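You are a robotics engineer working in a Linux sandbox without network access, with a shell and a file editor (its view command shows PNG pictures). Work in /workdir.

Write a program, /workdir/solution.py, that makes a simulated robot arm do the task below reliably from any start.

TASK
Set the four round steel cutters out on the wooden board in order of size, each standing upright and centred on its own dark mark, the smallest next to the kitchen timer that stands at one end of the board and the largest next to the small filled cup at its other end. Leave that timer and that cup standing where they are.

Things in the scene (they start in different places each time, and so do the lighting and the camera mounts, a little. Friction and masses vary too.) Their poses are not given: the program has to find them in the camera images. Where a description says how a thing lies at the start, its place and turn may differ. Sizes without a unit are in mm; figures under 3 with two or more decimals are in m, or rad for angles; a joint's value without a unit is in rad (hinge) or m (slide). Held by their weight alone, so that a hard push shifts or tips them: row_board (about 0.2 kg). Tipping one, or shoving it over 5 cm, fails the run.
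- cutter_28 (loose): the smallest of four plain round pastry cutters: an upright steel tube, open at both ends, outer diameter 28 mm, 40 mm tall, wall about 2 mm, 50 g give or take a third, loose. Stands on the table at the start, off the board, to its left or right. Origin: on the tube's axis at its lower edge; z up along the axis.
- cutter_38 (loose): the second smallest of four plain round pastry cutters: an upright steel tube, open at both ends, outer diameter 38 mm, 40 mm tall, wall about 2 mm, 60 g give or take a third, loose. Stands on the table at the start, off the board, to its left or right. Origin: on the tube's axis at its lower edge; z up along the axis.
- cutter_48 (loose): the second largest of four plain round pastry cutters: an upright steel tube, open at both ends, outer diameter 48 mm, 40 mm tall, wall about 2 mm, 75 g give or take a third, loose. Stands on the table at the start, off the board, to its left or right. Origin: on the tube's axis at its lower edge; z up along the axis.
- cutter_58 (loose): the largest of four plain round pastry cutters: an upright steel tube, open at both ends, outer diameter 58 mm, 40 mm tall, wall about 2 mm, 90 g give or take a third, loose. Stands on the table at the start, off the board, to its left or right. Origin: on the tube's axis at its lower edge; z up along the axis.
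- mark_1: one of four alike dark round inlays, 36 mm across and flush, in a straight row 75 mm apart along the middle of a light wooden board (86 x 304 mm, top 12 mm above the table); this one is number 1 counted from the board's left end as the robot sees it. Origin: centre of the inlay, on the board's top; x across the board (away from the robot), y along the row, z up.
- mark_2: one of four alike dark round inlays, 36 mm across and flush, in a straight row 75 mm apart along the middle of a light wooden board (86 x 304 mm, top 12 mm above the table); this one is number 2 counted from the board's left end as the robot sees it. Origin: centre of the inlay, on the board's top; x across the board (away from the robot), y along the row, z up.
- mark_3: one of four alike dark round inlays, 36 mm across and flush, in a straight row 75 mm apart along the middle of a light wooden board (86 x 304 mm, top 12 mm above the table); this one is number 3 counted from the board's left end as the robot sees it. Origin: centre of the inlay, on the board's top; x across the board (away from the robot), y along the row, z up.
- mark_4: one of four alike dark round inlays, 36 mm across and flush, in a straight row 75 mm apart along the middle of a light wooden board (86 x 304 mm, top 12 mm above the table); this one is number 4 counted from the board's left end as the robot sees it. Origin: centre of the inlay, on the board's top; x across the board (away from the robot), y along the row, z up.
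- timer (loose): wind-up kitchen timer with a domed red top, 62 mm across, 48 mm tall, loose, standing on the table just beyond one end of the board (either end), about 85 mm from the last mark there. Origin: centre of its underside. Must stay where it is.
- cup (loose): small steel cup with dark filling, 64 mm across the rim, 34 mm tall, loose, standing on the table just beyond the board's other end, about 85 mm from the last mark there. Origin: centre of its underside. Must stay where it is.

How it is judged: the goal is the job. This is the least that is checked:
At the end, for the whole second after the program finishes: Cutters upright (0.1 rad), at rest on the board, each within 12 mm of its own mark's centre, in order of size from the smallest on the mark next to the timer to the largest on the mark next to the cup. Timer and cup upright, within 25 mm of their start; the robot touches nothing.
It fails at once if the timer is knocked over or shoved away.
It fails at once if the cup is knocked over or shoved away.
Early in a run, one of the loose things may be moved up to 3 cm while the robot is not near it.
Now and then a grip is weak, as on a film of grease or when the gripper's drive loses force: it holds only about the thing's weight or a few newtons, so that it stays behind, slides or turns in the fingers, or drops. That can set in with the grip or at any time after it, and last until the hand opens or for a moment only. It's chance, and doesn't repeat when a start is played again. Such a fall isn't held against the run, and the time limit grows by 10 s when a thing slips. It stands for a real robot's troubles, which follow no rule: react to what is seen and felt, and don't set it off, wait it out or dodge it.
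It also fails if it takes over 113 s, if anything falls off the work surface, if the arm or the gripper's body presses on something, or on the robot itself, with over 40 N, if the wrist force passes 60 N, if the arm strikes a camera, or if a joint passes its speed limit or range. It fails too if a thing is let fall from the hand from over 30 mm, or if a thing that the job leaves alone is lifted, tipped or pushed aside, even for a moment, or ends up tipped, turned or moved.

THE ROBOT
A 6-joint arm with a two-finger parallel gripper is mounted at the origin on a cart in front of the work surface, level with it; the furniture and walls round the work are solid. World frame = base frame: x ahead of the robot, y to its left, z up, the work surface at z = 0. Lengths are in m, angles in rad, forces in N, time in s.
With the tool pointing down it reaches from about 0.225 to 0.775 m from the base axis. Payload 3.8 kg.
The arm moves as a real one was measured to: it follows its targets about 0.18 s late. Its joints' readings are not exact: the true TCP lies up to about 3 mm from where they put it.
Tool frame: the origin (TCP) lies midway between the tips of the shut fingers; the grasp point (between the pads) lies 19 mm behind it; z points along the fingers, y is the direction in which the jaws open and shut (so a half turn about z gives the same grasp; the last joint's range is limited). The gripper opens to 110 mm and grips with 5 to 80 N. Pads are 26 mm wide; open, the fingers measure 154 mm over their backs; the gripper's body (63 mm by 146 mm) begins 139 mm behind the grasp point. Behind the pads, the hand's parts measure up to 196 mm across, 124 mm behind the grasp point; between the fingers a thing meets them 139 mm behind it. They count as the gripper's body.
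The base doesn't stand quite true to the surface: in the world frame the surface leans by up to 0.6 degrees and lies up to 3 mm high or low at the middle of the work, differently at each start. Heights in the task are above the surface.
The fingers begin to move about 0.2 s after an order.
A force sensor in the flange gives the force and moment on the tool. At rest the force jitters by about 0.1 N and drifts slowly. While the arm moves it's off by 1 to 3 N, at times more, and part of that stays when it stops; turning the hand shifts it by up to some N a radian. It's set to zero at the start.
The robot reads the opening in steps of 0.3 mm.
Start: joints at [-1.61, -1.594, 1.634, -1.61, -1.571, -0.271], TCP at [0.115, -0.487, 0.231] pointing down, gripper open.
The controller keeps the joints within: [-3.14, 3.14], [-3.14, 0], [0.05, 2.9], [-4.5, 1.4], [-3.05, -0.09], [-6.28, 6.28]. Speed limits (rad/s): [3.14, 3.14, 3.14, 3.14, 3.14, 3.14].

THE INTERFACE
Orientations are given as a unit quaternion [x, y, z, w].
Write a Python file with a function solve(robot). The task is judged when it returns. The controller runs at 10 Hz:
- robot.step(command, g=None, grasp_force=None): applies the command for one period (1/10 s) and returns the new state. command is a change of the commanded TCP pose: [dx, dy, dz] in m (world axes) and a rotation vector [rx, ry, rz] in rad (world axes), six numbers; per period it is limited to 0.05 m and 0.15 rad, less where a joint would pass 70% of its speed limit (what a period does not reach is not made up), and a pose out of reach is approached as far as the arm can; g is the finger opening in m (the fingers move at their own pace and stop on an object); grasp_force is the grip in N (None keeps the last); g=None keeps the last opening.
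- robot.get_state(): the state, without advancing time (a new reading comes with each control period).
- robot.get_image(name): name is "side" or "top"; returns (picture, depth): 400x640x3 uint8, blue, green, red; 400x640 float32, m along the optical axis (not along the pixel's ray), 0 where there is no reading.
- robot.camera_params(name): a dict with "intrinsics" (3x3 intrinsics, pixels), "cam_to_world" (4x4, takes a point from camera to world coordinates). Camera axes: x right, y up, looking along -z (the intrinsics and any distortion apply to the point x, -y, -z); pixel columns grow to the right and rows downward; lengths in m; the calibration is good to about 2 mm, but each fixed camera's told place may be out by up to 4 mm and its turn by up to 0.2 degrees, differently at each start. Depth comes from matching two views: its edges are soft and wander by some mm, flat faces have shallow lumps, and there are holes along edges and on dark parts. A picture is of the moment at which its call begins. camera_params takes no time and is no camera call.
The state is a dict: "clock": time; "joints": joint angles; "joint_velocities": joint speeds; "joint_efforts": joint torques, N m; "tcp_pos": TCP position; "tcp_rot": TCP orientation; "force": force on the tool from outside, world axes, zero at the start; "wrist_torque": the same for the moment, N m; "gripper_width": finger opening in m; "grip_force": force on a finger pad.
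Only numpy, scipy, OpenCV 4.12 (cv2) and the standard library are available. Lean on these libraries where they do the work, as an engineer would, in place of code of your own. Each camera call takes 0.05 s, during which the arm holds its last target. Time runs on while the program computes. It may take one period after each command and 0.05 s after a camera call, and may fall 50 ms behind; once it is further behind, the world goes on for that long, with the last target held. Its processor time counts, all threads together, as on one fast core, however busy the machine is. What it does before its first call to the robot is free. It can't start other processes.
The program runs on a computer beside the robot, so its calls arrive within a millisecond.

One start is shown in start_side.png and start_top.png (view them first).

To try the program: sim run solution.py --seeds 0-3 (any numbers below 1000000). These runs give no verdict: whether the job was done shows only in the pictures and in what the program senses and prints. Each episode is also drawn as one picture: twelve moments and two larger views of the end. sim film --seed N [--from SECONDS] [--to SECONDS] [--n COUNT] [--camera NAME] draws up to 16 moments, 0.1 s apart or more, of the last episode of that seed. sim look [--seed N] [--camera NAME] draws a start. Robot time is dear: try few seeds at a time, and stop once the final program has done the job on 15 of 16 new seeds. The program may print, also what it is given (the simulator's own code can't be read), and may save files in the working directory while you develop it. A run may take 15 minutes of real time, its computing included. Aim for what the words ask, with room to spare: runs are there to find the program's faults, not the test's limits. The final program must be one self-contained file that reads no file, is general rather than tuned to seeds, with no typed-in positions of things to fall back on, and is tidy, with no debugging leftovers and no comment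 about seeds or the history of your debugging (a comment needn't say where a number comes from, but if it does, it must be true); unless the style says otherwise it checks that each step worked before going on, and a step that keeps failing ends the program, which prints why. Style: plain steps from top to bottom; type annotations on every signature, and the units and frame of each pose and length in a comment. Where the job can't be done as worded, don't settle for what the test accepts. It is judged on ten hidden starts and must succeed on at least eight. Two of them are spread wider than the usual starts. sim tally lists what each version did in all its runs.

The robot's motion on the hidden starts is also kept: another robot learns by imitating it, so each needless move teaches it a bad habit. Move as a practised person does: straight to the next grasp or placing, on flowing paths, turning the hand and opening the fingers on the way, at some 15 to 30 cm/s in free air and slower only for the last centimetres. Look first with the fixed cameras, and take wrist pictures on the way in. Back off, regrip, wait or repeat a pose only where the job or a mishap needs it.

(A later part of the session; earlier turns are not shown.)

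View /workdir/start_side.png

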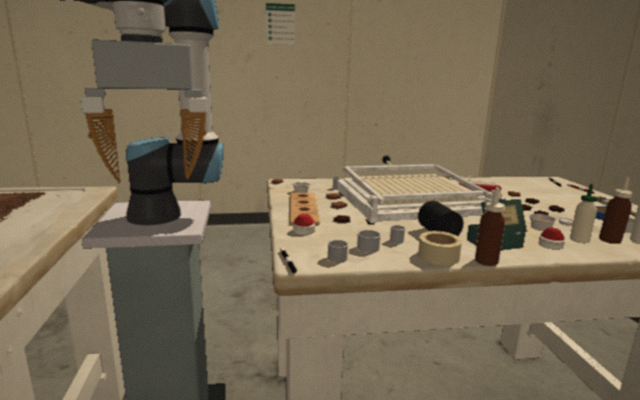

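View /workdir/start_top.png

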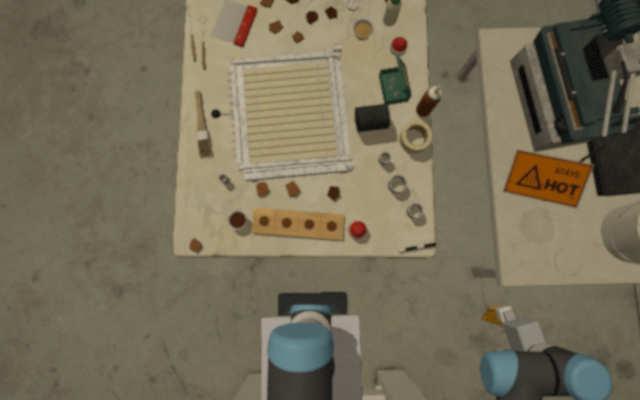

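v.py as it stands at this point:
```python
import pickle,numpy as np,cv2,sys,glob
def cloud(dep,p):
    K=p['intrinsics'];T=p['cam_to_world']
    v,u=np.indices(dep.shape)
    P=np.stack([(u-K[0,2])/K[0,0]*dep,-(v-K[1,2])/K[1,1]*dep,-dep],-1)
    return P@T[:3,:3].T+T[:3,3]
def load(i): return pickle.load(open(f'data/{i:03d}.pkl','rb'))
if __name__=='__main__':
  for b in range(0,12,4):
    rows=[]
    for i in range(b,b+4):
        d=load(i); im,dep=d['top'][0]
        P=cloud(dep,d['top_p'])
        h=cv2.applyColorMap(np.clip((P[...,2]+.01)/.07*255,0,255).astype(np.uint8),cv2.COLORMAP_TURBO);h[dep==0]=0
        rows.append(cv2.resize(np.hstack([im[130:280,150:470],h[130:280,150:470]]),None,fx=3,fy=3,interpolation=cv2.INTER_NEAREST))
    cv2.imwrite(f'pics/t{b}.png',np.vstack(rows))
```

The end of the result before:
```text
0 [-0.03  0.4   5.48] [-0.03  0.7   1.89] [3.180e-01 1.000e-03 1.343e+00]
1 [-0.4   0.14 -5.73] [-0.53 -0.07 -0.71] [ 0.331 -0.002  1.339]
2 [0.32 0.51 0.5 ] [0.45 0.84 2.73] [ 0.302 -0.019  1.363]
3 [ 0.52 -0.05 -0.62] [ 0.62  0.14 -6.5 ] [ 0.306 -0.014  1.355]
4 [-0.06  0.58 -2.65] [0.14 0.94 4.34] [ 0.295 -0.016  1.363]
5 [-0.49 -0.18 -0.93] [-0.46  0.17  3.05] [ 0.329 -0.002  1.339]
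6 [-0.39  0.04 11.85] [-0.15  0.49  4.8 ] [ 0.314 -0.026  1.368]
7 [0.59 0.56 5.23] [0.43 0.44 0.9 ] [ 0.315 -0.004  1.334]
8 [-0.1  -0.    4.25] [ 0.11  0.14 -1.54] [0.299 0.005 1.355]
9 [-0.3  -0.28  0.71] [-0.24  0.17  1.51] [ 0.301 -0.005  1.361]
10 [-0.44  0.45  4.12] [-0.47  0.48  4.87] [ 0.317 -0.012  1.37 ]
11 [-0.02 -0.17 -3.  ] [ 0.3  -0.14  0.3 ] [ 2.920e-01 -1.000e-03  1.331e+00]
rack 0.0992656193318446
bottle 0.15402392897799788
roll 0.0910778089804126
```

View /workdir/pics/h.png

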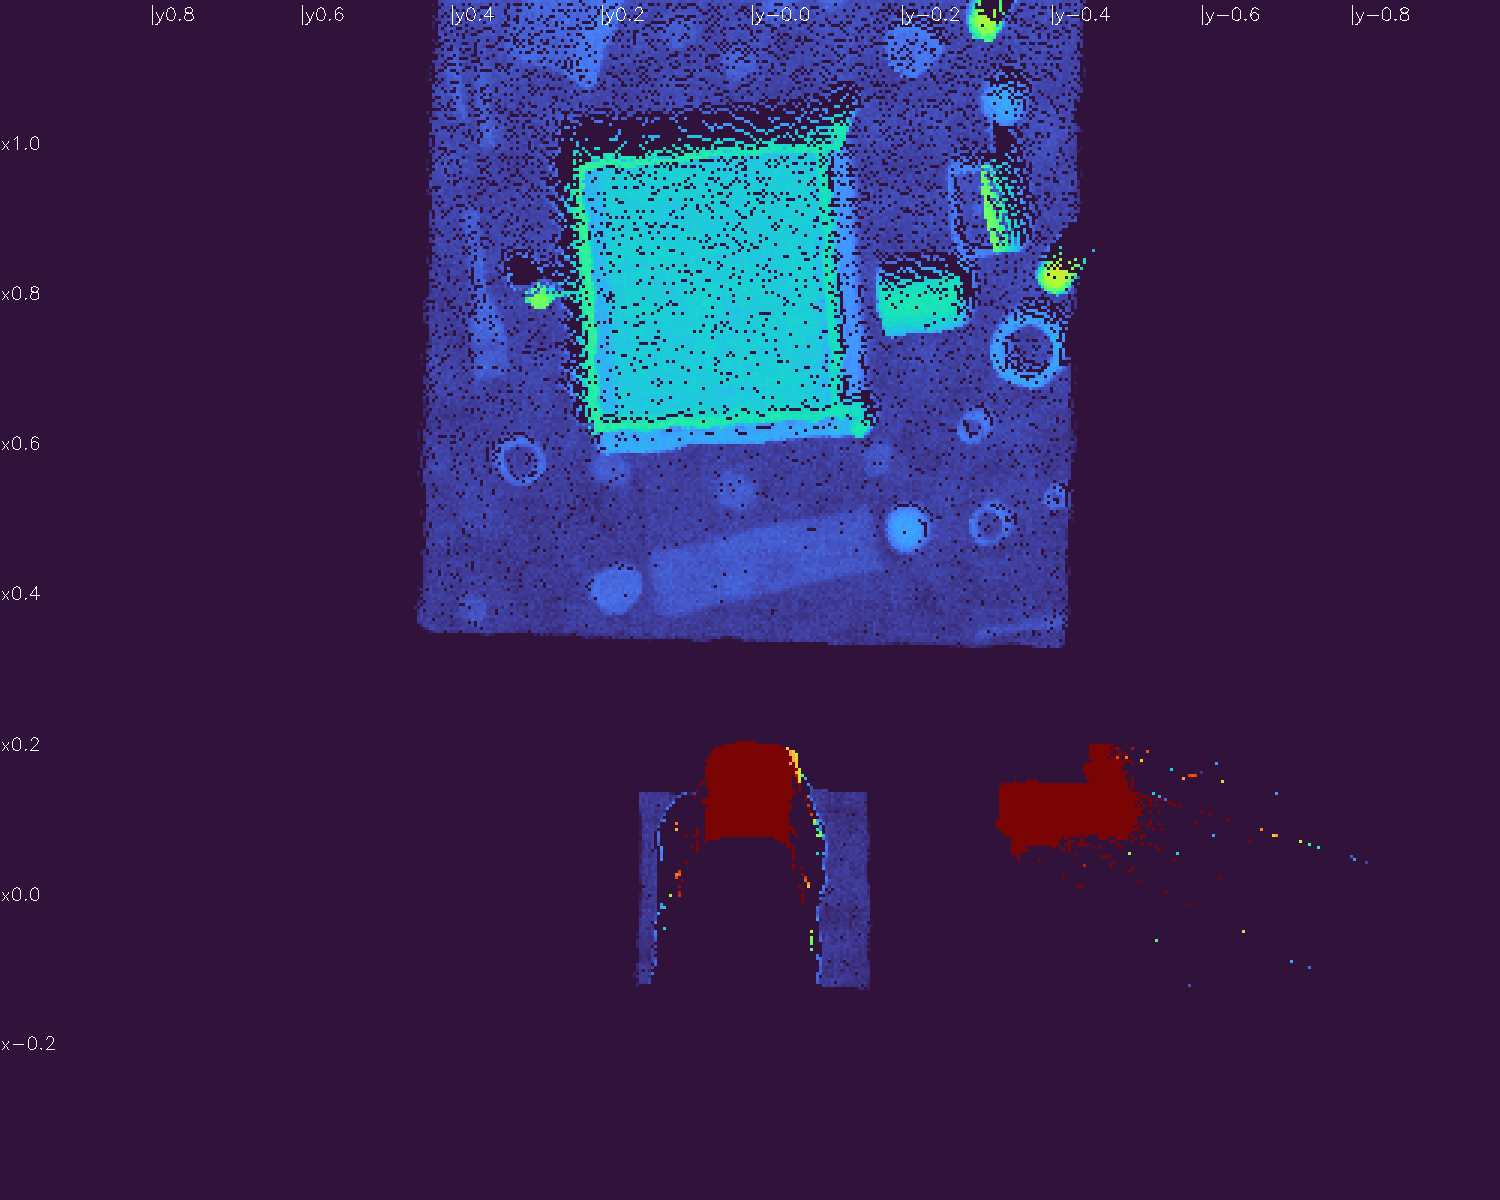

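```bash
cd /workdir; cat > v4.py <<'E'
from v import *
rows=[]
for i in (0,1,2,6,8,10,11):
    d=load(i); im=d['top'][0][0].astype(np.float32)+1
    k=cv2.getStructuringElement(cv2.MORPH_ELLIPSE,(9,9))
    L=np.log(im.mean(2)); dark=cv2.morphologyEx(L,cv2.MORPH_BLACKHAT,k)
    C=np.log(im[...,0]/im[...,2]); st=cv2.morphologyEx(cv2.GaussianBlur(C,(0,0),.6),cv2.MORPH_TOPHAT,k)
    f=lambda a,s:cv2.applyColorMap(np.clip(a/s*255,0,255).astype(np.uint8),cv2.COLORMAP_TURBO)[145:260,170:460]
    rows.append(cv2.resize(np.hstack([f(dark,.7),f(st,.3)]),None,fx=3,fy=3,interpolation=0))
cv2.imwrite('pics/c.png',np.vstack(rows))
E
python3 v4.py
```

View /workdir/pics/c.png

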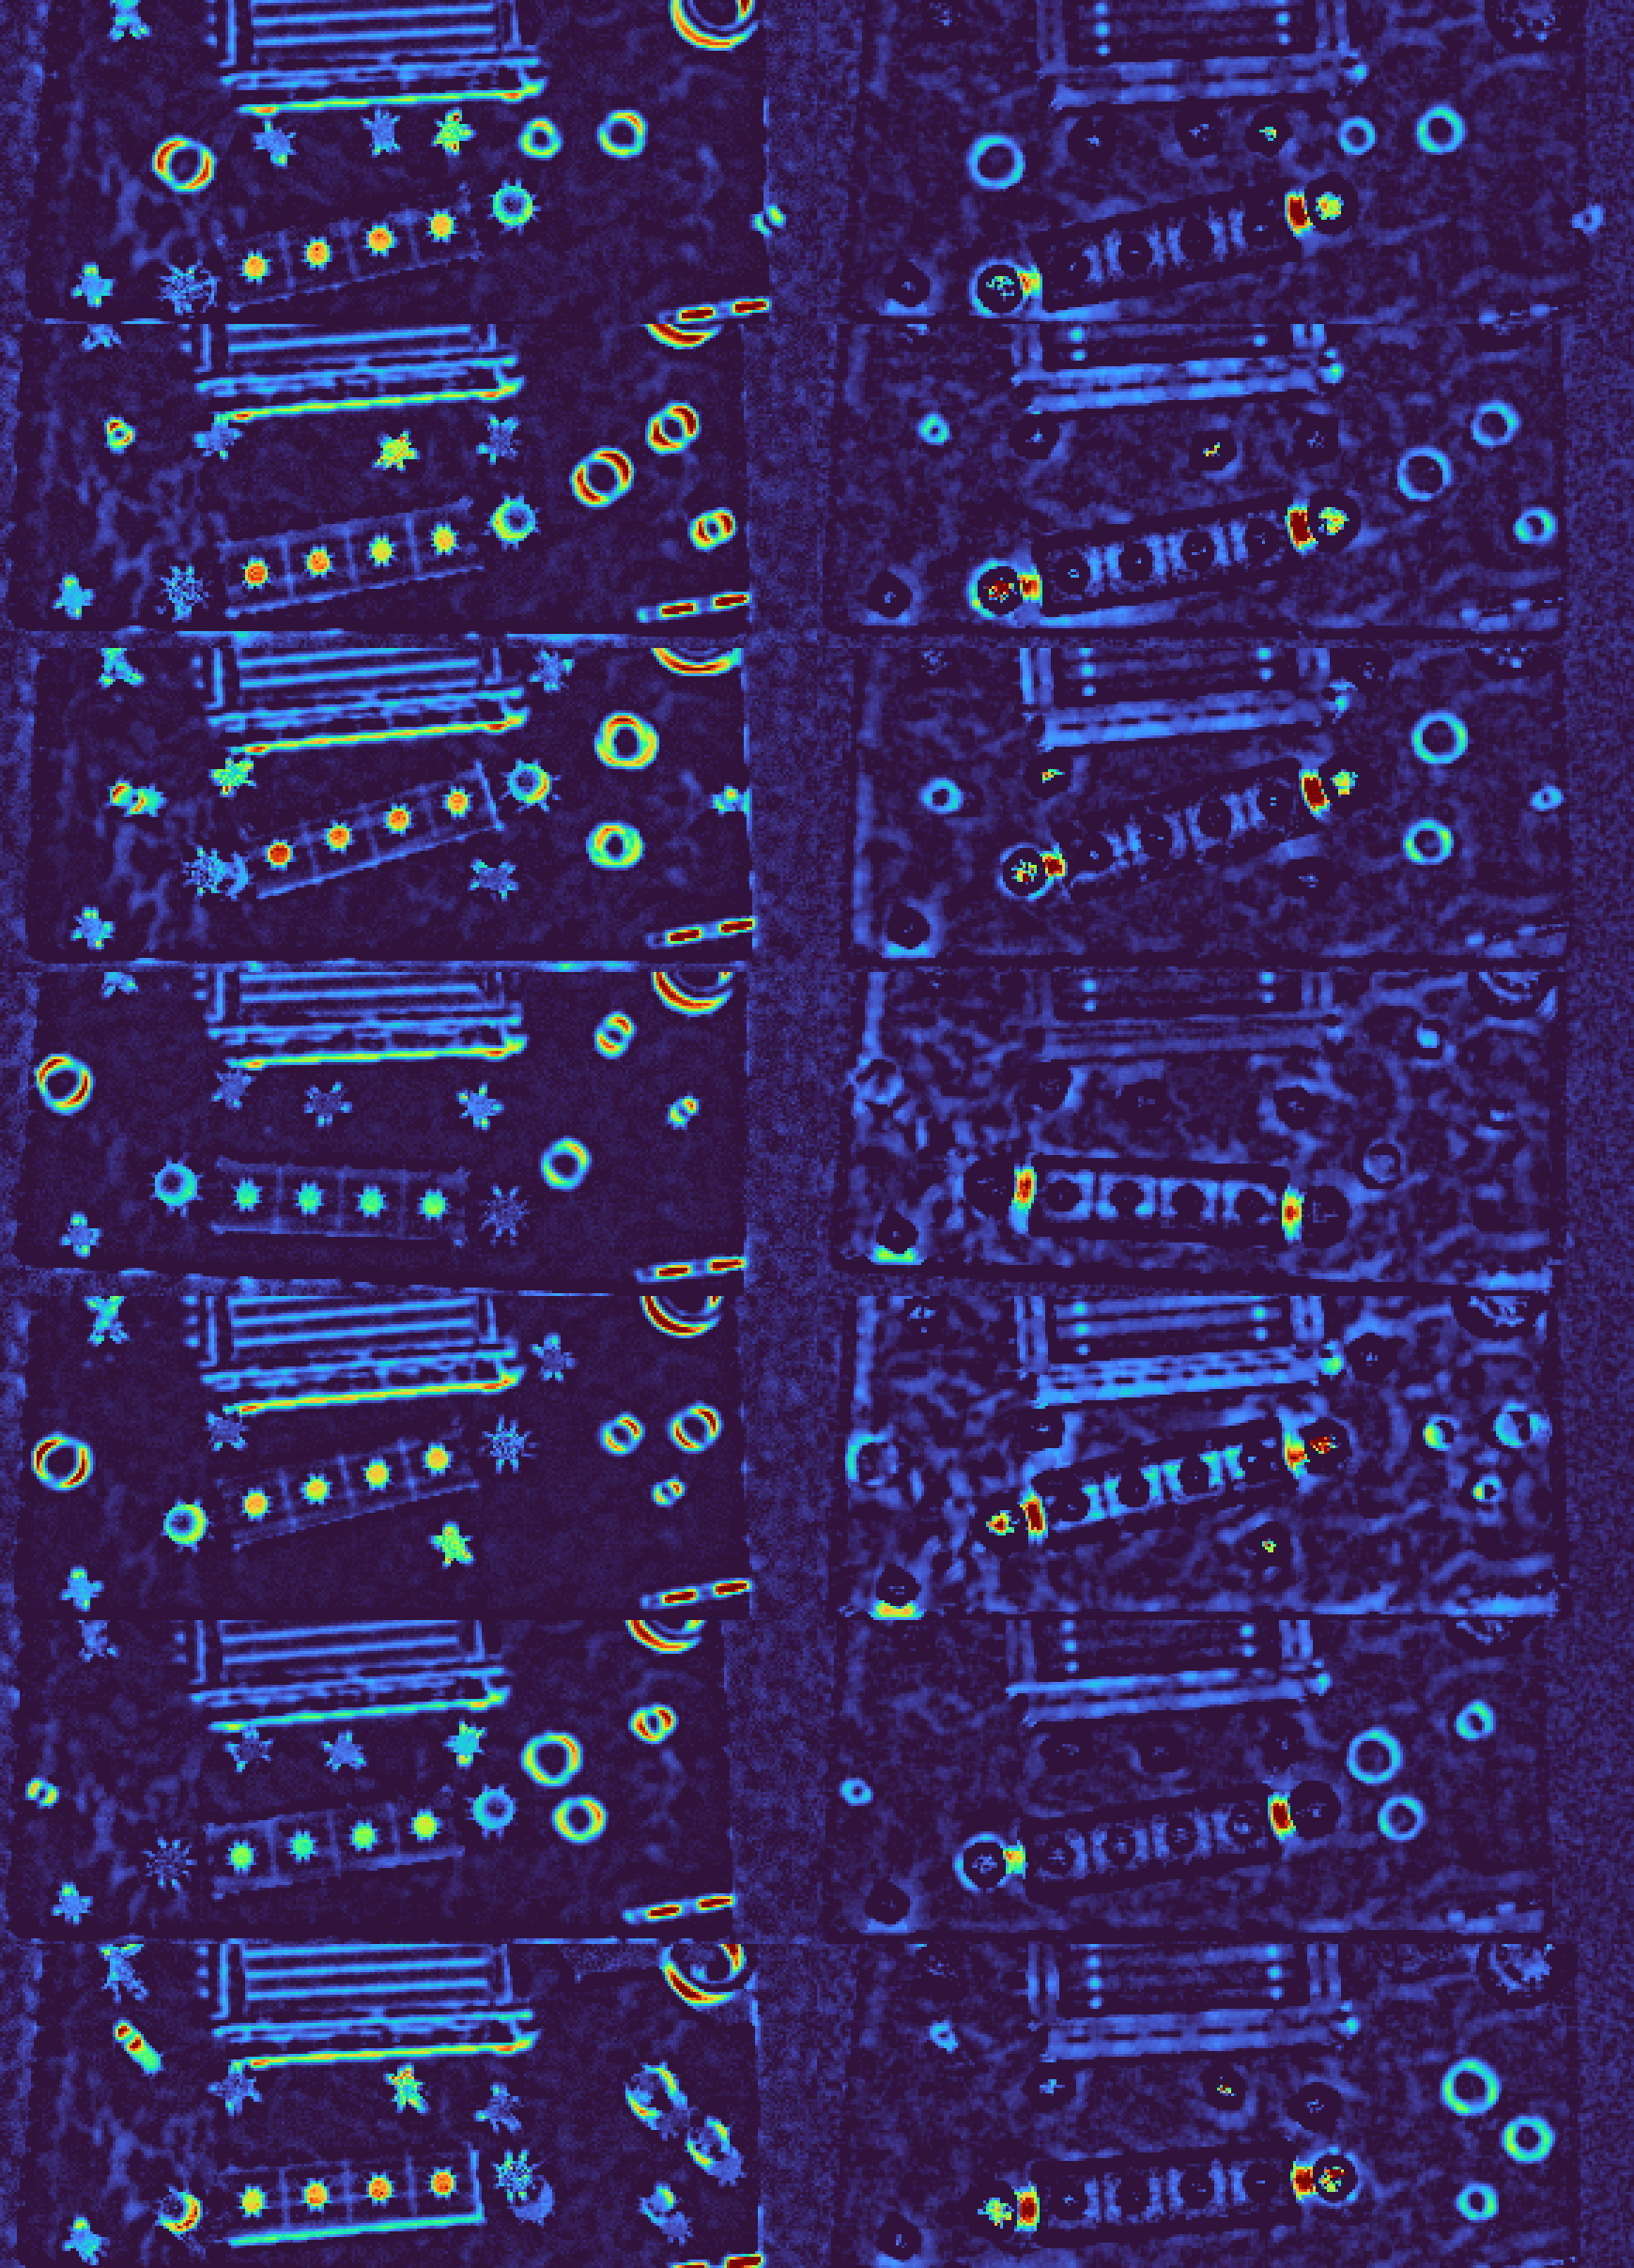

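```bash
cd /workdir; cat > perc.py <<'E'
from __future__ import annotations

import itertools
from dataclasses import dataclass
from typing import Any

import cv2
import numpy as np
from scipy import ndimage
from scipy.optimize import linear_sum_assignment
from scipy.spatial.transform import Rotation

cv2.setNumThreads(1)

# Lengths are in m, angles in rad, forces in N. Points are in the world frame; a "height" is
# measured up from the table's surface. A "yaw" is an angle about world z, from world x.
Array = np.ndarray

DIAMETERS = (0.028, 0.038, 0.048, 0.058)  # m, cutters from the smallest to the largest
CUTTER_HEIGHT = 0.040                     # m
CUTTER_WALL = 0.002                       # m
BOARD_TOP = 0.012                         # m, height
BOARD_HALF = np.array([0.152, 0.043])     # m, along and across the row
MARK_RADIUS = 0.018                       # m
MARK_PITCH = 0.075                        # m
END_GAP = 0.085                           # m, from the last mark to the timer or the cup
REACH = (0.225, 0.775)                    # m from the base axis, tool pointing down

# The top picture is resampled to a map of the space the arm can reach: rows run along world x
# and columns along world y.
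CELL = 0.002                              # m
MAP_ORIGIN = np.array([0.22, -0.60])      # m, world xy of the first cell
MAP_SHAPE = (330, 600)
MAP_HEIGHT = 0.020                        # m, height of the plane the map is drawn on
MAP_XY = MAP_ORIGIN + CELL * np.moveaxis(np.indices(MAP_SHAPE), 0, -1)  # m, world xy per cell
ARM_HEIGHT = 0.20                         # m, whatever is higher than this is the arm


class Failure(Exception):
    """A step that keeps failing; the message says why."""


def unit(yaw: float) -> Array:
    """Horizontal unit vector (world xy) at `yaw`."""
    return np.array([np.cos(yaw), np.sin(yaw)])


def disc(radius: float) -> Array:
    """Round mask of map cells; `radius` in m."""
    size = 2 * round(radius / CELL) + 1
    return cv2.getStructuringElement(cv2.MORPH_ELLIPSE, (size, size))


def cell_of(xy: Array) -> tuple[Array, Array]:
    """Map row and column of world points `xy` (m), kept inside the map."""
    index = np.clip(np.rint((xy - MAP_ORIGIN) / CELL).astype(int), 0, np.array(MAP_SHAPE) - 1)
    return index[..., 0], index[..., 1]


def peaks(score: Array, spacing: float, count: int) -> Array:
    """World xy (m) of the `count` highest local maxima of a map, `spacing` (m) apart."""
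    size = 2 * round(spacing / CELL) + 1
    found = np.argwhere((score == cv2.dilate(score, np.ones((size, size), np.uint8))) & (score > 0))
    best = np.argsort(-score[found[:, 0], found[:, 1]])[:count]
    return MAP_ORIGIN + CELL * found[best]


def summit(score: Array) -> Array:
    """Row and column of the maximum of `score`, to a fraction of a cell."""
    top = np.array(np.unravel_index(score.argmax(), score.shape))
    result = top.astype(float)
    for axis, line in enumerate((score[:, top[1]], score[top[0]])):
        if 0 < top[axis] < len(line) - 1:
            before, at, after = line[top[axis] - 1:top[axis] + 2]
            result[axis] += 0.5 * (after - before) / (2 * at - before - after + 1e-9)
    return result


@dataclass
class View:
    """One top picture, as maps."""
    eye: Array      # m, world position of the camera
    colour: Array   # blue, green, red
    height: Array   # m above the table; 0 where there is no reading and beside the table
    hidden: Array   # True where the arm is in the way
    points: Array   # m, world xy and height of everything that stands up from the table


@dataclass
class Cutter:
    """A cutter as seen by the top camera."""
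    size: int                  # index into DIAMETERS
    xy: Array                  # m, world xy of its centre
    base: float                # m, height of what it rests on
    axis: float | None = None  # rad, yaw of its axis if it lies on its side
    score: float = 0.0         # how well the picture matches it


class TopCamera:
    """Turns top pictures into maps. Its first picture fixes the plane of the table."""

    def __init__(self, robot: Any) -> None:
        self.robot = robot
        params = robot.camera_params("top")
        pose = params["cam_to_world"]
        self.eye = pose[:3, 3]  # m, world
        to_pixel = params["intrinsics"] @ np.diag([1, -1, -1]) @ pose[:3, :3].T
        picture, depth = robot.get_image("top")
        rows, columns = np.indices(depth.shape)
        pixels = np.dstack([columns, rows, np.ones(depth.shape)])
        self.rays = (pixels @ np.linalg.inv(to_pixel).T).astype(np.float32)  # world, per m of depth

        # The depth gives the table's slope well but its level only to about a centimetre, so
        # the surface is taken to pass through z = 0 at the middle of the work.
        cloud = (self.eye + self.rays * depth[..., None])[::2, ::2].reshape(-1, 3)  # m, world
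        cloud = cloud[(abs(cloud[:, 2]) < 0.03) & (cloud[:, 0] > REACH[0])
                      & (np.hypot(cloud[:, 0], cloud[:, 1]) < REACH[1])]
        if len(cloud) < 500:
            raise Failure("the top camera does not show the table")
        self.middle = cloud[:, :2].mean(axis=0)  # m, world xy
        terms = np.column_stack([cloud[:, :2] - self.middle, np.ones(len(cloud))])
        plane = np.array([0.0, 0.0, np.median(cloud[:, 2])])
        for band in (0.010, 0.007, 0.005, 0.005, 0.005):  # m
            flat = abs(terms @ plane - cloud[:, 2]) < band
            plane = np.linalg.lstsq(terms[flat], cloud[flat, 2], rcond=None)[0]
        self.slope = plane[:2]
        self.depth_scale = float(self.eye[2] / (self.eye[2] - plane[2]))

        seen_at = (np.dstack([MAP_XY, self.table_z(MAP_XY) + MAP_HEIGHT]) - self.eye) @ to_pixel.T
        self.lookup = (seen_at[..., :2] / seen_at[..., 2:]).astype(np.float32)  # pixel per cell
        self.first = self.to_view(picture, depth)

    def table_z(self, xy: Array) -> Array:
        """World z (m) of the table's surface under world `xy` (m)."""
        return (xy - self.middle) @ self.slope

    def look(self) -> View:
        """Take a picture."""
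        return self.to_view(*self.robot.get_image("top"))

    def to_view(self, picture: Array, depth: Array) -> View:
        """Resample a picture and its depth (m) to the map."""
        cloud = self.eye.astype(np.float32) + self.rays * (self.depth_scale * depth)[..., None]
        height = (cloud[..., 2] - self.table_z(cloud[..., :2])).astype(np.float32)
        known = depth > 0
        arm = cv2.morphologyEx((known & (height > ARM_HEIGHT)).astype(np.uint8), cv2.MORPH_OPEN,
                               np.ones((3, 3), np.uint8))
        arm = cv2.dilate(arm, np.ones((7, 7), np.uint8))
        height = np.where(known & (height > -0.01), height, 0)
        filled = cv2.blur(height, (3, 3)) / (cv2.blur(known.astype(np.float32), (3, 3)) + 1e-3)
        height = np.where(known, height, filled)
        raised = known & (arm == 0) & (cv2.medianBlur(height, 3) > 0.007)

        def to_map(image: Array) -> Array:
            return cv2.remap(image.astype(np.float32), self.lookup, None, cv2.INTER_LINEAR,
                             borderMode=cv2.BORDER_REPLICATE)

        return View(self.eye, to_map(picture) + 1, to_map(height), to_map(arm) > 0,
                    np.column_stack([cloud[raised][:, :2], height[raised]]))


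def find_marks(view: View) -> Array | None:
    """World xy (m) of the four bare marks, from the timer's end to the cup's, if all show."""
    brightness = np.log(view.colour[..., 1:].mean(axis=2))
    inner = disc(MARK_RADIUS).astype(np.float32)
    outer = disc(MARK_RADIUS + 0.012).astype(np.float32)
    inner = np.pad(inner, (len(outer) - len(inner)) // 2)
    contrast = cv2.filter2D(brightness, -1, (outer - inner) / (outer - inner).sum() - inner / inner.sum())
    around = cv2.filter2D(view.height, -1, (outer - inner) / (outer - inner).sum())
    on_board = (abs(around - BOARD_TOP) < 0.006) & (abs(cv2.blur(view.height, (9, 9)) - around) < 0.006)
    spots = peaks(np.where(on_board & ~view.hidden & (contrast > 0.15), contrast, 0), 0.03, 12)
    rows = []
    steps = MARK_PITCH * (np.arange(4) - 1.5)  # m along the row
    for one_end, other_end in itertools.combinations(spots, 2):
        along = (other_end - one_end) / np.linalg.norm(other_end - one_end)
        ideal = (one_end + other_end) / 2 + np.outer(steps, along)
        gaps = np.linalg.norm(ideal[:, None] - spots, axis=2)
        if gaps.min(axis=1).max() < 0.004:
            rows.append((gaps.min(axis=1).sum(), spots[gaps.argmin(axis=1)]))
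    if not rows:
        return None
    row = min(rows, key=lambda entry: entry[0])[1]
    row = np.array([xy + CELL * (summit(contrast[i - 2:i + 3, j - 2:j + 3]) - 2)
                    for xy, i, j in zip(row, *cell_of(row))])
    row += (row - view.eye[:2]) * (MAP_HEIGHT - BOARD_TOP) / (view.eye[2] - MAP_HEIGHT)
    along = steps @ row / np.linalg.norm(steps @ row)
    row = row.mean(axis=0) + np.outer(steps, along)

    redness = cv2.blur(view.colour[..., 2] - view.colour[..., 1], (11, 11))
    ends = (row[0] - END_GAP * along, row[3] + END_GAP * along)
    red = [redness[np.linalg.norm(MAP_XY - end, axis=2) < 0.035].max() for end in ends]
    return row if red[0] > red[1] else row[::-1]


def draw_cutter(cutter: Cutter, eye: Array, half: int) -> tuple[Array, Array, Array]:
    """How a cutter looks on the map from `eye` (m, world), `half` cells to each side of its
    centre: its silhouette, its heights (m) and the mask of its near surroundings."""
    fine = 4
    radius = DIAMETERS[cutter.size] / 2
    canvas = np.zeros(((2 * half + 1) * fine,) * 2, np.float32)
    turn = np.linspace(0, 2 * np.pi, 32, endpoint=False)
    for rise in np.linspace(0.001, CUTTER_HEIGHT if cutter.axis is None else 2 * radius - 0.0002, 20):
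        if cutter.axis is None:
            outline = (radius - CUTTER_WALL / 2) * unit(turn).T
        else:
            sides = [CUTTER_HEIGHT / 2, np.sqrt(rise * (2 * radius - rise))]
            outline = (np.array([[1, 1], [1, -1], [-1, -1], [-1, 1]]) * sides
                       @ np.array([unit(cutter.axis), unit(cutter.axis + np.pi / 2)]))
        zoom = (eye[2] - MAP_HEIGHT) / (eye[2] - cutter.base - rise)
        offset = (cutter.xy + outline - eye[:2]) * zoom + eye[:2] - cutter.xy
        corners = np.rint(16 * (offset[:, ::-1] * fine / CELL + (len(canvas) - 1) / 2)).astype(np.int32)
        if cutter.axis is None:
            cv2.polylines(canvas, [corners], True, float(rise), round(fine * CUTTER_WALL / CELL), shift=4)
        else:
            cv2.fillConvexPoly(canvas, corners, float(rise), shift=4)
    heights, silhouette = (cv2.resize(image, None, fx=1 / fine, fy=1 / fine, interpolation=cv2.INTER_AREA)
                           for image in (canvas, (canvas > 0).astype(np.float32)))
    mask = cv2.dilate(ndimage.binary_fill_holes(silhouette > 0.2).astype(np.uint8), disc(0.010))
    return cv2.GaussianBlur(silhouette, (0, 0), 1.4), cv2.GaussianBlur(heights, (0, 0), 1.6), mask


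def steel_cues(view: View) -> list[Array]:
    """Three maps on which steel stands out: height, darkness, and want of warm colour."""
    return [np.minimum(view.height, 0.07), -np.log(view.colour.mean(axis=2)),
            np.log(view.colour[..., 0] / view.colour[..., 2])]


def fit_cutter(view: View, cues: list[Array], guess: Cutter) -> Cutter:
    """Slide a drawn cutter over the cues, up to 1 cm from the guess, to where it fits best."""
    half, slide = 26, 5  # cells
    i, j = cell_of(guess.xy)
    centre = MAP_XY[i, j]
    silhouette, heights, mask = draw_cutter(Cutter(guess.size, centre, guess.base, guess.axis), view.eye, half)
    weights = mask.astype(np.float32) / mask.sum()
    score = 0.0
    parts=[]
    for cue, model in zip(cues, (heights, silhouette, silhouette)):
        patch = cv2.getRectSubPix(cue, (2 * (half + slide) + 1,) * 2, (float(j), float(i)))
        match = cv2.matchTemplate(patch - patch.mean(), model, cv2.TM_CCOEFF_NORMED, mask=mask)
        match = np.clip(np.nan_to_num(match), -0.5, 0.98)
        score = score - np.sign(match) * np.log(1 - match ** 2)
        parts.append(match)
    c=Cutter(guess.size, centre + CELL * (summit(score) - slide), guess.base, guess.axis, float(score.max()))
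    c.parts=[round(float(p.flat[score.argmax()]),2) for p in parts]
    c.off=[(CELL*1e3*(summit(p)-summit(score))).round(1) for p in parts]
    return c


def ring_spots(view: View, cues: list[Array]) -> Array:
    """World xy (m) of the places within reach that look most like a standing cutter."""
    small = [cv2.resize(cue, None, fx=0.5, fy=0.5, interpolation=cv2.INTER_AREA) for cue in cues]
    small[0] = np.minimum(small[0], 0.04)
    mixed = small[0] / 0.02 + small[1] / 0.8 + np.clip(small[2], -0.6, 1) / 0.3
    from_centre = 2 * CELL * np.hypot(*(np.indices((23, 23)) - 11))  # m
    def band(radius):
        w=np.exp(-0.5 * ((from_centre - radius) / 0.003) ** 2); return cv2.filter2D(mixed,-1,w/w.sum())
    score=np.max([band(d/2-0.001)-np.maximum(band(max(d/2-0.013,0)),band(d/2+0.011)) for d in DIAMETERS],axis=0)
    score=cv2.resize(score,MAP_SHAPE[::-1])
    tall=cv2.dilate((cv2.blur(view.height,(5,5))>0.065).astype(np.uint8),disc(0.014))>0
    score[tall|view.hidden|(np.linalg.norm(MAP_XY,axis=2)>REACH[1]+0.02)]=0
    view.dbg=score
    return peaks(score,0.024,9)
E
cat > t1.py <<'E'
from v import load
from perc import *
import time
class R:
    def __init__(s,d): s.d=d;s.k=0
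    def camera_params(s,n): return s.d[n+'_p']
    def get_image(s,n): s.k+=1; return s.d[n][s.k-1]
for i in range(12):
    t=time.time();c=TopCamera(R(load(i)));t0=time.time();v=c.look();t1=time.time();m=find_marks(v);t2=time.time()
    cues=steel_cues(v);sp=ring_spots(v,cues);t3=time.time()
    F=[[fit_cutter(v,cues,Cutter(s,p,0)) for s in range(4)] for p in sp];t4=time.time()
    print(i,None if m is None else m[[0,3]].round(4).tolist(),np.round(np.diff([t,t0,t1,t2,t3,t4]),3))
    for p,f in zip(sp,F):
        b=max(f,key=lambda c:c.score)
        if b.score>.5: print('   ',b.xy.round(3),'%.2f'%v.dbg[cell_of(p)],b.size,np.round([x.score for x in f],1),b.parts,*b.off)
E
OMP_NUM_THREADS=1 python3 t1.py
```

```text
0 [[0.4665, -0.0377], [0.4166, 0.1817]] [0.103 0.035 0.06  0.074 0.311]
    [ 0.578 -0.255] 1.11 2 [0.2 0.6 4.6 0.9] [0.91, 0.89, 0.85] [-0.8 -1.1] [-1.   0.8] [ 2.9 -0.3]
    [0.537 0.27 ] 1.07 3 [0.2 0.2 0.5 3.2] [0.81, 0.89, 0.66] [-1.3  0.4] [ 0.8 -1.4] [2.8 4.6]
    [ 0.571 -0.156] 0.96 1 [0.4 4.4 0.8 0.2] [0.86, 0.88, 0.89] [-0.7 -1.6] [-1. -0.] [2.3 0.9]
1 [[0.4464, -0.0593], [0.41, 0.1628]] [0.087 0.03  0.051 0.064 0.307]
    [ 0.517 -0.252] 0.99 3 [0.3 0.3 0.6 3.2] [0.91, 0.82, 0.58] [-0.6 -1.2] [-0.5  3.3] [ 3.5 -1.9]
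    [ 0.575 -0.337] 0.96 2 [0.3 1.1 3.7 0.7] [0.88, 0.92, 0.55] [ 0.2 -0.7] [-1.2  1.7] [ 2.7 -3.1]
    [ 0.455 -0.381] 0.84 1 [0.9 3.9 0.5 0.1] [0.94, 0.75, 0.79] [-0.1 -0.4] [-1.9  4.4] [ 1.1 -0.9]
    [0.579 0.323] 0.56 0 [4.1 0.6 0.2 0.1] [0.88, 0.89, 0.8] [-0.6 -0.6] [-0.7  0.2] [3.7 1.8]
    [ 0.549 -0.296] 0.29 3 [0.3 0.3 0.1 0.5] [0.43, 0.42, 0.34] [-1.6 -2. ] [-3.2  1.7] [7.4 0.9]
2 [[0.5338, -0.0716], [0.4768, 0.1461]] [0.07  0.025 0.046 0.07  0.314]
    [ 0.603 -0.275] 1.04 3 [0.1 0.2 0.7 3.6] [0.9, 0.61, 0.88] [-0.5 -0.5] [-3.2 -3.5] [2.  0.6]
    [ 0.476 -0.253] 0.88 2 [0.2 0.6 3.4 0.5] [0.9, 0.5, 0.88] [-0.1  0.7] [-3.5 -5.9] [ 1.  -0.2]
    [0.549 0.33 ] 0.88 1 [1.4 2.8 0.4 0.1] [0.88, 0.55, 0.78] [-0.6 -0.5] [-0.4 -6.1] [1.5 2.4]
3 [[0.4771, -0.1274], [0.4284, 0.0923]] [0.059 0.025 0.045 0.063 0.306]
    [0.584 0.303] 1.06 3 [0.2 0.2 0.9 4.4] [0.91, 0.94, 0.65] [-0.8  0.4] [-0.1 -1. ] [2.  3.1]
    [ 0.5   -0.315] 0.96 2 [0.2 0.6 4.3 0.8] [0.93, 0.8, 0.84] [-0.7 -0.9] [0.1 2.8] [ 2.3 -1.2]
    [ 0.629 -0.295] 0.78 1 [0.9 4.  0.7 0.1] [0.88, 0.92, 0.65] [-0.5 -1.4] [-0.2  2. ] [ 3.2 -1.9]
    [ 0.534 -0.403] 0.42 0 [2.9 0.4 0.1 0.1] [0.89, 0.78, 0.57] [-0.6  0.5] [0.6 0.5] [ 2.2 -4.8]
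4 [[0.4582, 0.1623], [0.4683, -0.0625]] [0.064 0.028 0.044 0.065 0.326]
    [0.538 0.327] 0.83 3 [0.4 0.2 0.8 3.4] [0.83, 0.95, -0.2] [0.4 1.2] [-0.2 -0.5] [3.2 8.7]
    [ 0.562 -0.297] 0.80 2 [0.2 0.8 3.1 0.4] [0.89, 0.89, -0.1] [-0.3 -1.1] [1.  1.8] [ 5.5 -7.7]
    [ 0.45  -0.259] 0.70 1 [0.7 2.  0.3 0.1] [0.47, 0.92, -0.4] [-3.4 -5.1] [0.2 0.7] [ 0.3 -9.6]
    [ 0.664 -0.251] 0.48 0 [3.8 0.5 0.1 0. ] [0.92, 0.93, -0.21] [-0.3 -0.7] [0.3 0.9] [ 7.5 -4.3]
5 [[0.4295, -0.1534], [0.4229, 0.0715]] [0.06  0.026 0.044 0.067 0.3  ]
    [ 0.6  -0.24] 1.00 3 [0.4 0.2 0.6 4. ] [0.9, 0.95, -0.04] [ 0.4 -1.2] [-0.4  0.9] [ 6.5 -3.8]
    [ 0.452 -0.373] 0.88 2 [0.3 0.6 3.6 0.5] [0.92, 0.91, -0.01] [ 0.4 -1.3] [-0.2  1.1] [-5.2 -6.8]
    [ 0.532 -0.305] 0.86 1 [0.9 3.2 0.4 0.1] [0.79, 0.95, -0.19] [ 0.1 -1.1] [-0.2  0.2] [ 4.3 -9.2]
    [0.544 0.298] 0.57 0 [4.3 0.6 0.2 0. ] [0.95, 0.94, -0.19] [-0.4  0.3] [ 0.5 -0.6] [3.7 8.2]
6 [[0.4426, 0.1732], [0.4361, -0.0517]] [0.055 0.025 0.04  0.069 0.315]
    [0.577 0.403] 0.93 3 [0.1 0.1 0.9 2.4] [0.84, 0.83, 0.04] [0.7 0.2] [-1.9 -0.2] [5.2 4.6]
    [ 0.489 -0.21 ] 0.83 2 [0.2 0.3 3.6 0.5] [0.9, 0.93, -0.36] [0.6 0.2] [-0.6  0.5] [ 7.2 -4.4]
    [ 0.651 -0.271] 0.74 1 [0.8 2.8 0.5 0. ] [0.76, 0.93, -0.24] [ 1.9 -2.5] [-1.1  1.4] [ 7.8 -3.8]
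    [ 0.557 -0.354] 0.42 0 [3.4 0.6 0.1 0.1] [0.94, 0.85, -0.19] [ 0.5 -1. ] [-1.6  2.4] [ 4.6 -4.8]
    [ 0.556 -0.105] 0.27 0 [1.  0.5 0.  0. ] [0.65, 0.73, -0.5] [-0.2 -1.6] [0. 1.] [ 12.1 -10.5]
7 [[0.4646, 0.0131], [0.4885, 0.2368]] [0.054 0.025 0.043 0.071 0.319]
    [ 0.586 -0.366] 1.01 2 [0.2 0.6 3.3 0.9] [0.89, 0.9, 0.16] [-0.4 -2.4] [0.2 1.8] [ 6.6 -4.6]
    [ 0.54  -0.245] 0.99 3 [0.4 0.3 0.7 3.7] [0.9, 0.92, 0.3] [ 0.8 -0.6] [-0.3  0.6] [ 4.5 -4.8]
    [ 0.562 -0.137] 0.86 1 [0.4 3.7 0.5 0.1] [0.86, 0.95, 0.21] [ 0.2 -2.1] [-0.4  1.3] [ 5.2 -1.4]
    [0.658 0.284] 0.52 0 [4.8 0.6 0.1 0. ] [0.96, 0.95, 0.24] [0.  0.2] [-0.3 -0.4] [5.  3.7]
8 [[0.4844, 0.1637], [0.5335, -0.0559]] [0.055 0.027 0.041 0.067 0.308]
    [ 0.562 -0.37 ] 1.04 2 [0.1 0.7 3.9 0.7] [0.93, 0.92, -0.06] [-0.7 -0.7] [0.3 0.8] [ 4.7 -8.2]
    [0.54  0.394] 1.00 3 [0.2 0.2 0.7 3. ] [0.85, 0.91, -0.16] [-1.3 -0.2] [0.9 0.2] [4.4 7.7]
    [ 0.556 -0.282] 0.94 1 [0.5 3.6 0.6 0.2] [0.93, 0.9, 0.15] [-0.  -1.3] [0.4 1.6] [ 4.9 -5. ]
    [ 0.485 -0.333] 0.46 0 [3.2 0.5 0.1 0.1] [0.87, 0.9, 0.28] [ 0.1 -1.5] [0.2 2.3] [ 2.4 -3.3]
    [0.387 0.366] 0.19 0 [1.6 0.4 0.1 0. ] [0.75, 0.8, -0.5] [-0.8 -2.3] [0.6 1.8] [12.5 13.6]
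9 [[0.4587, 0.1113], [0.4704, -0.1134]] [0.056 0.024 0.046 0.07  0.312]
    [ 0.617 -0.361] 1.13 2 [0.2 0.7 3.3 0.8] [0.88, 0.91, 0.0] [ 0.5 -0.7] [-1.  1.] [ 6.7 -3.6]
    [0.603 0.326] 1.02 1 [1.2 3.2 0.5 0.1] [0.87, 0.91, -0.07] [ 0.6 -0.7] [-0.4  0.2] [7.4 4.7]
    [ 0.482 -0.311] 0.95 3 [0.3 0.2 0.4 2.7] [0.9, 0.81, 0.14] [ 1.  -0.7] [-3.   0.7] [ 4.3 -4.6]
10 [[0.4737, -0.0515], [0.4424, 0.1713]] [0.071 0.027 0.042 0.066 0.3  ]
    [ 0.55  -0.212] 0.96 3 [0.2 0.2 0.8 3.4] [0.84, 0.84, 0.77] [-2.  -1.1] [0.1 3.1] [ 2.2 -2. ]
    [ 0.475 -0.245] 0.91 2 [0.2 0.4 3.1 0.7] [0.87, 0.62, 0.83] [-2.1 -1.3] [1.2 6.1] [1.6 0.1]
    [ 0.592 -0.339] 0.91 1 [0.9 4.2 0.7 0.1] [0.91, 0.76, 0.89] [-0.5  0.1] [-0.4  3.2] [ 1.2 -2.1]
    [0.525 0.408] 0.45 0 [4.5 0.7 0.1 0. ] [0.87, 0.94, 0.8] [-0.4 -2.6] [ 0.2 -0.1] [1.  3.8]
11 [[0.4299, 0.1736], [0.4536, -0.0501]] [0.054 0.027 0.042 0.067 0.311]
    [ 0.566 -0.299] 0.89 3 [0.6 0.6 1.4 3. ] [0.85, 0.44, 0.88] [-2.  -0.6] [-4.1  1.1] [2.1 0.3]
    [ 0.507 -0.364] 0.88 2 [0.8 0.8 3.5 0.8] [0.91, 0.43, 0.89] [-0.6  0.9] [-4.5  1.4] [ 1.  -1.2]
    [ 0.431 -0.303] 0.86 1 [1.2 3.5 0.4 0.1] [0.93, 0.52, 0.83] [-0.5 -0.2] [-3.1  1.8] [1.5 0.3]
    [0.624 0.325] 0.31 0 [3.6 0.9 0.1 0.1] [0.94, 0.77, 0.62] [ 0.1 -0.8] [-1.4  0.9] [2.5 5.9]
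    [0.416 0.256] 0.22 1 [0.6 0.6 0.3 0. ] [0.6, 0.62, -0.5] [ 0.1 -1.8] [-0.2  1.2] [10.5 12.1]
```

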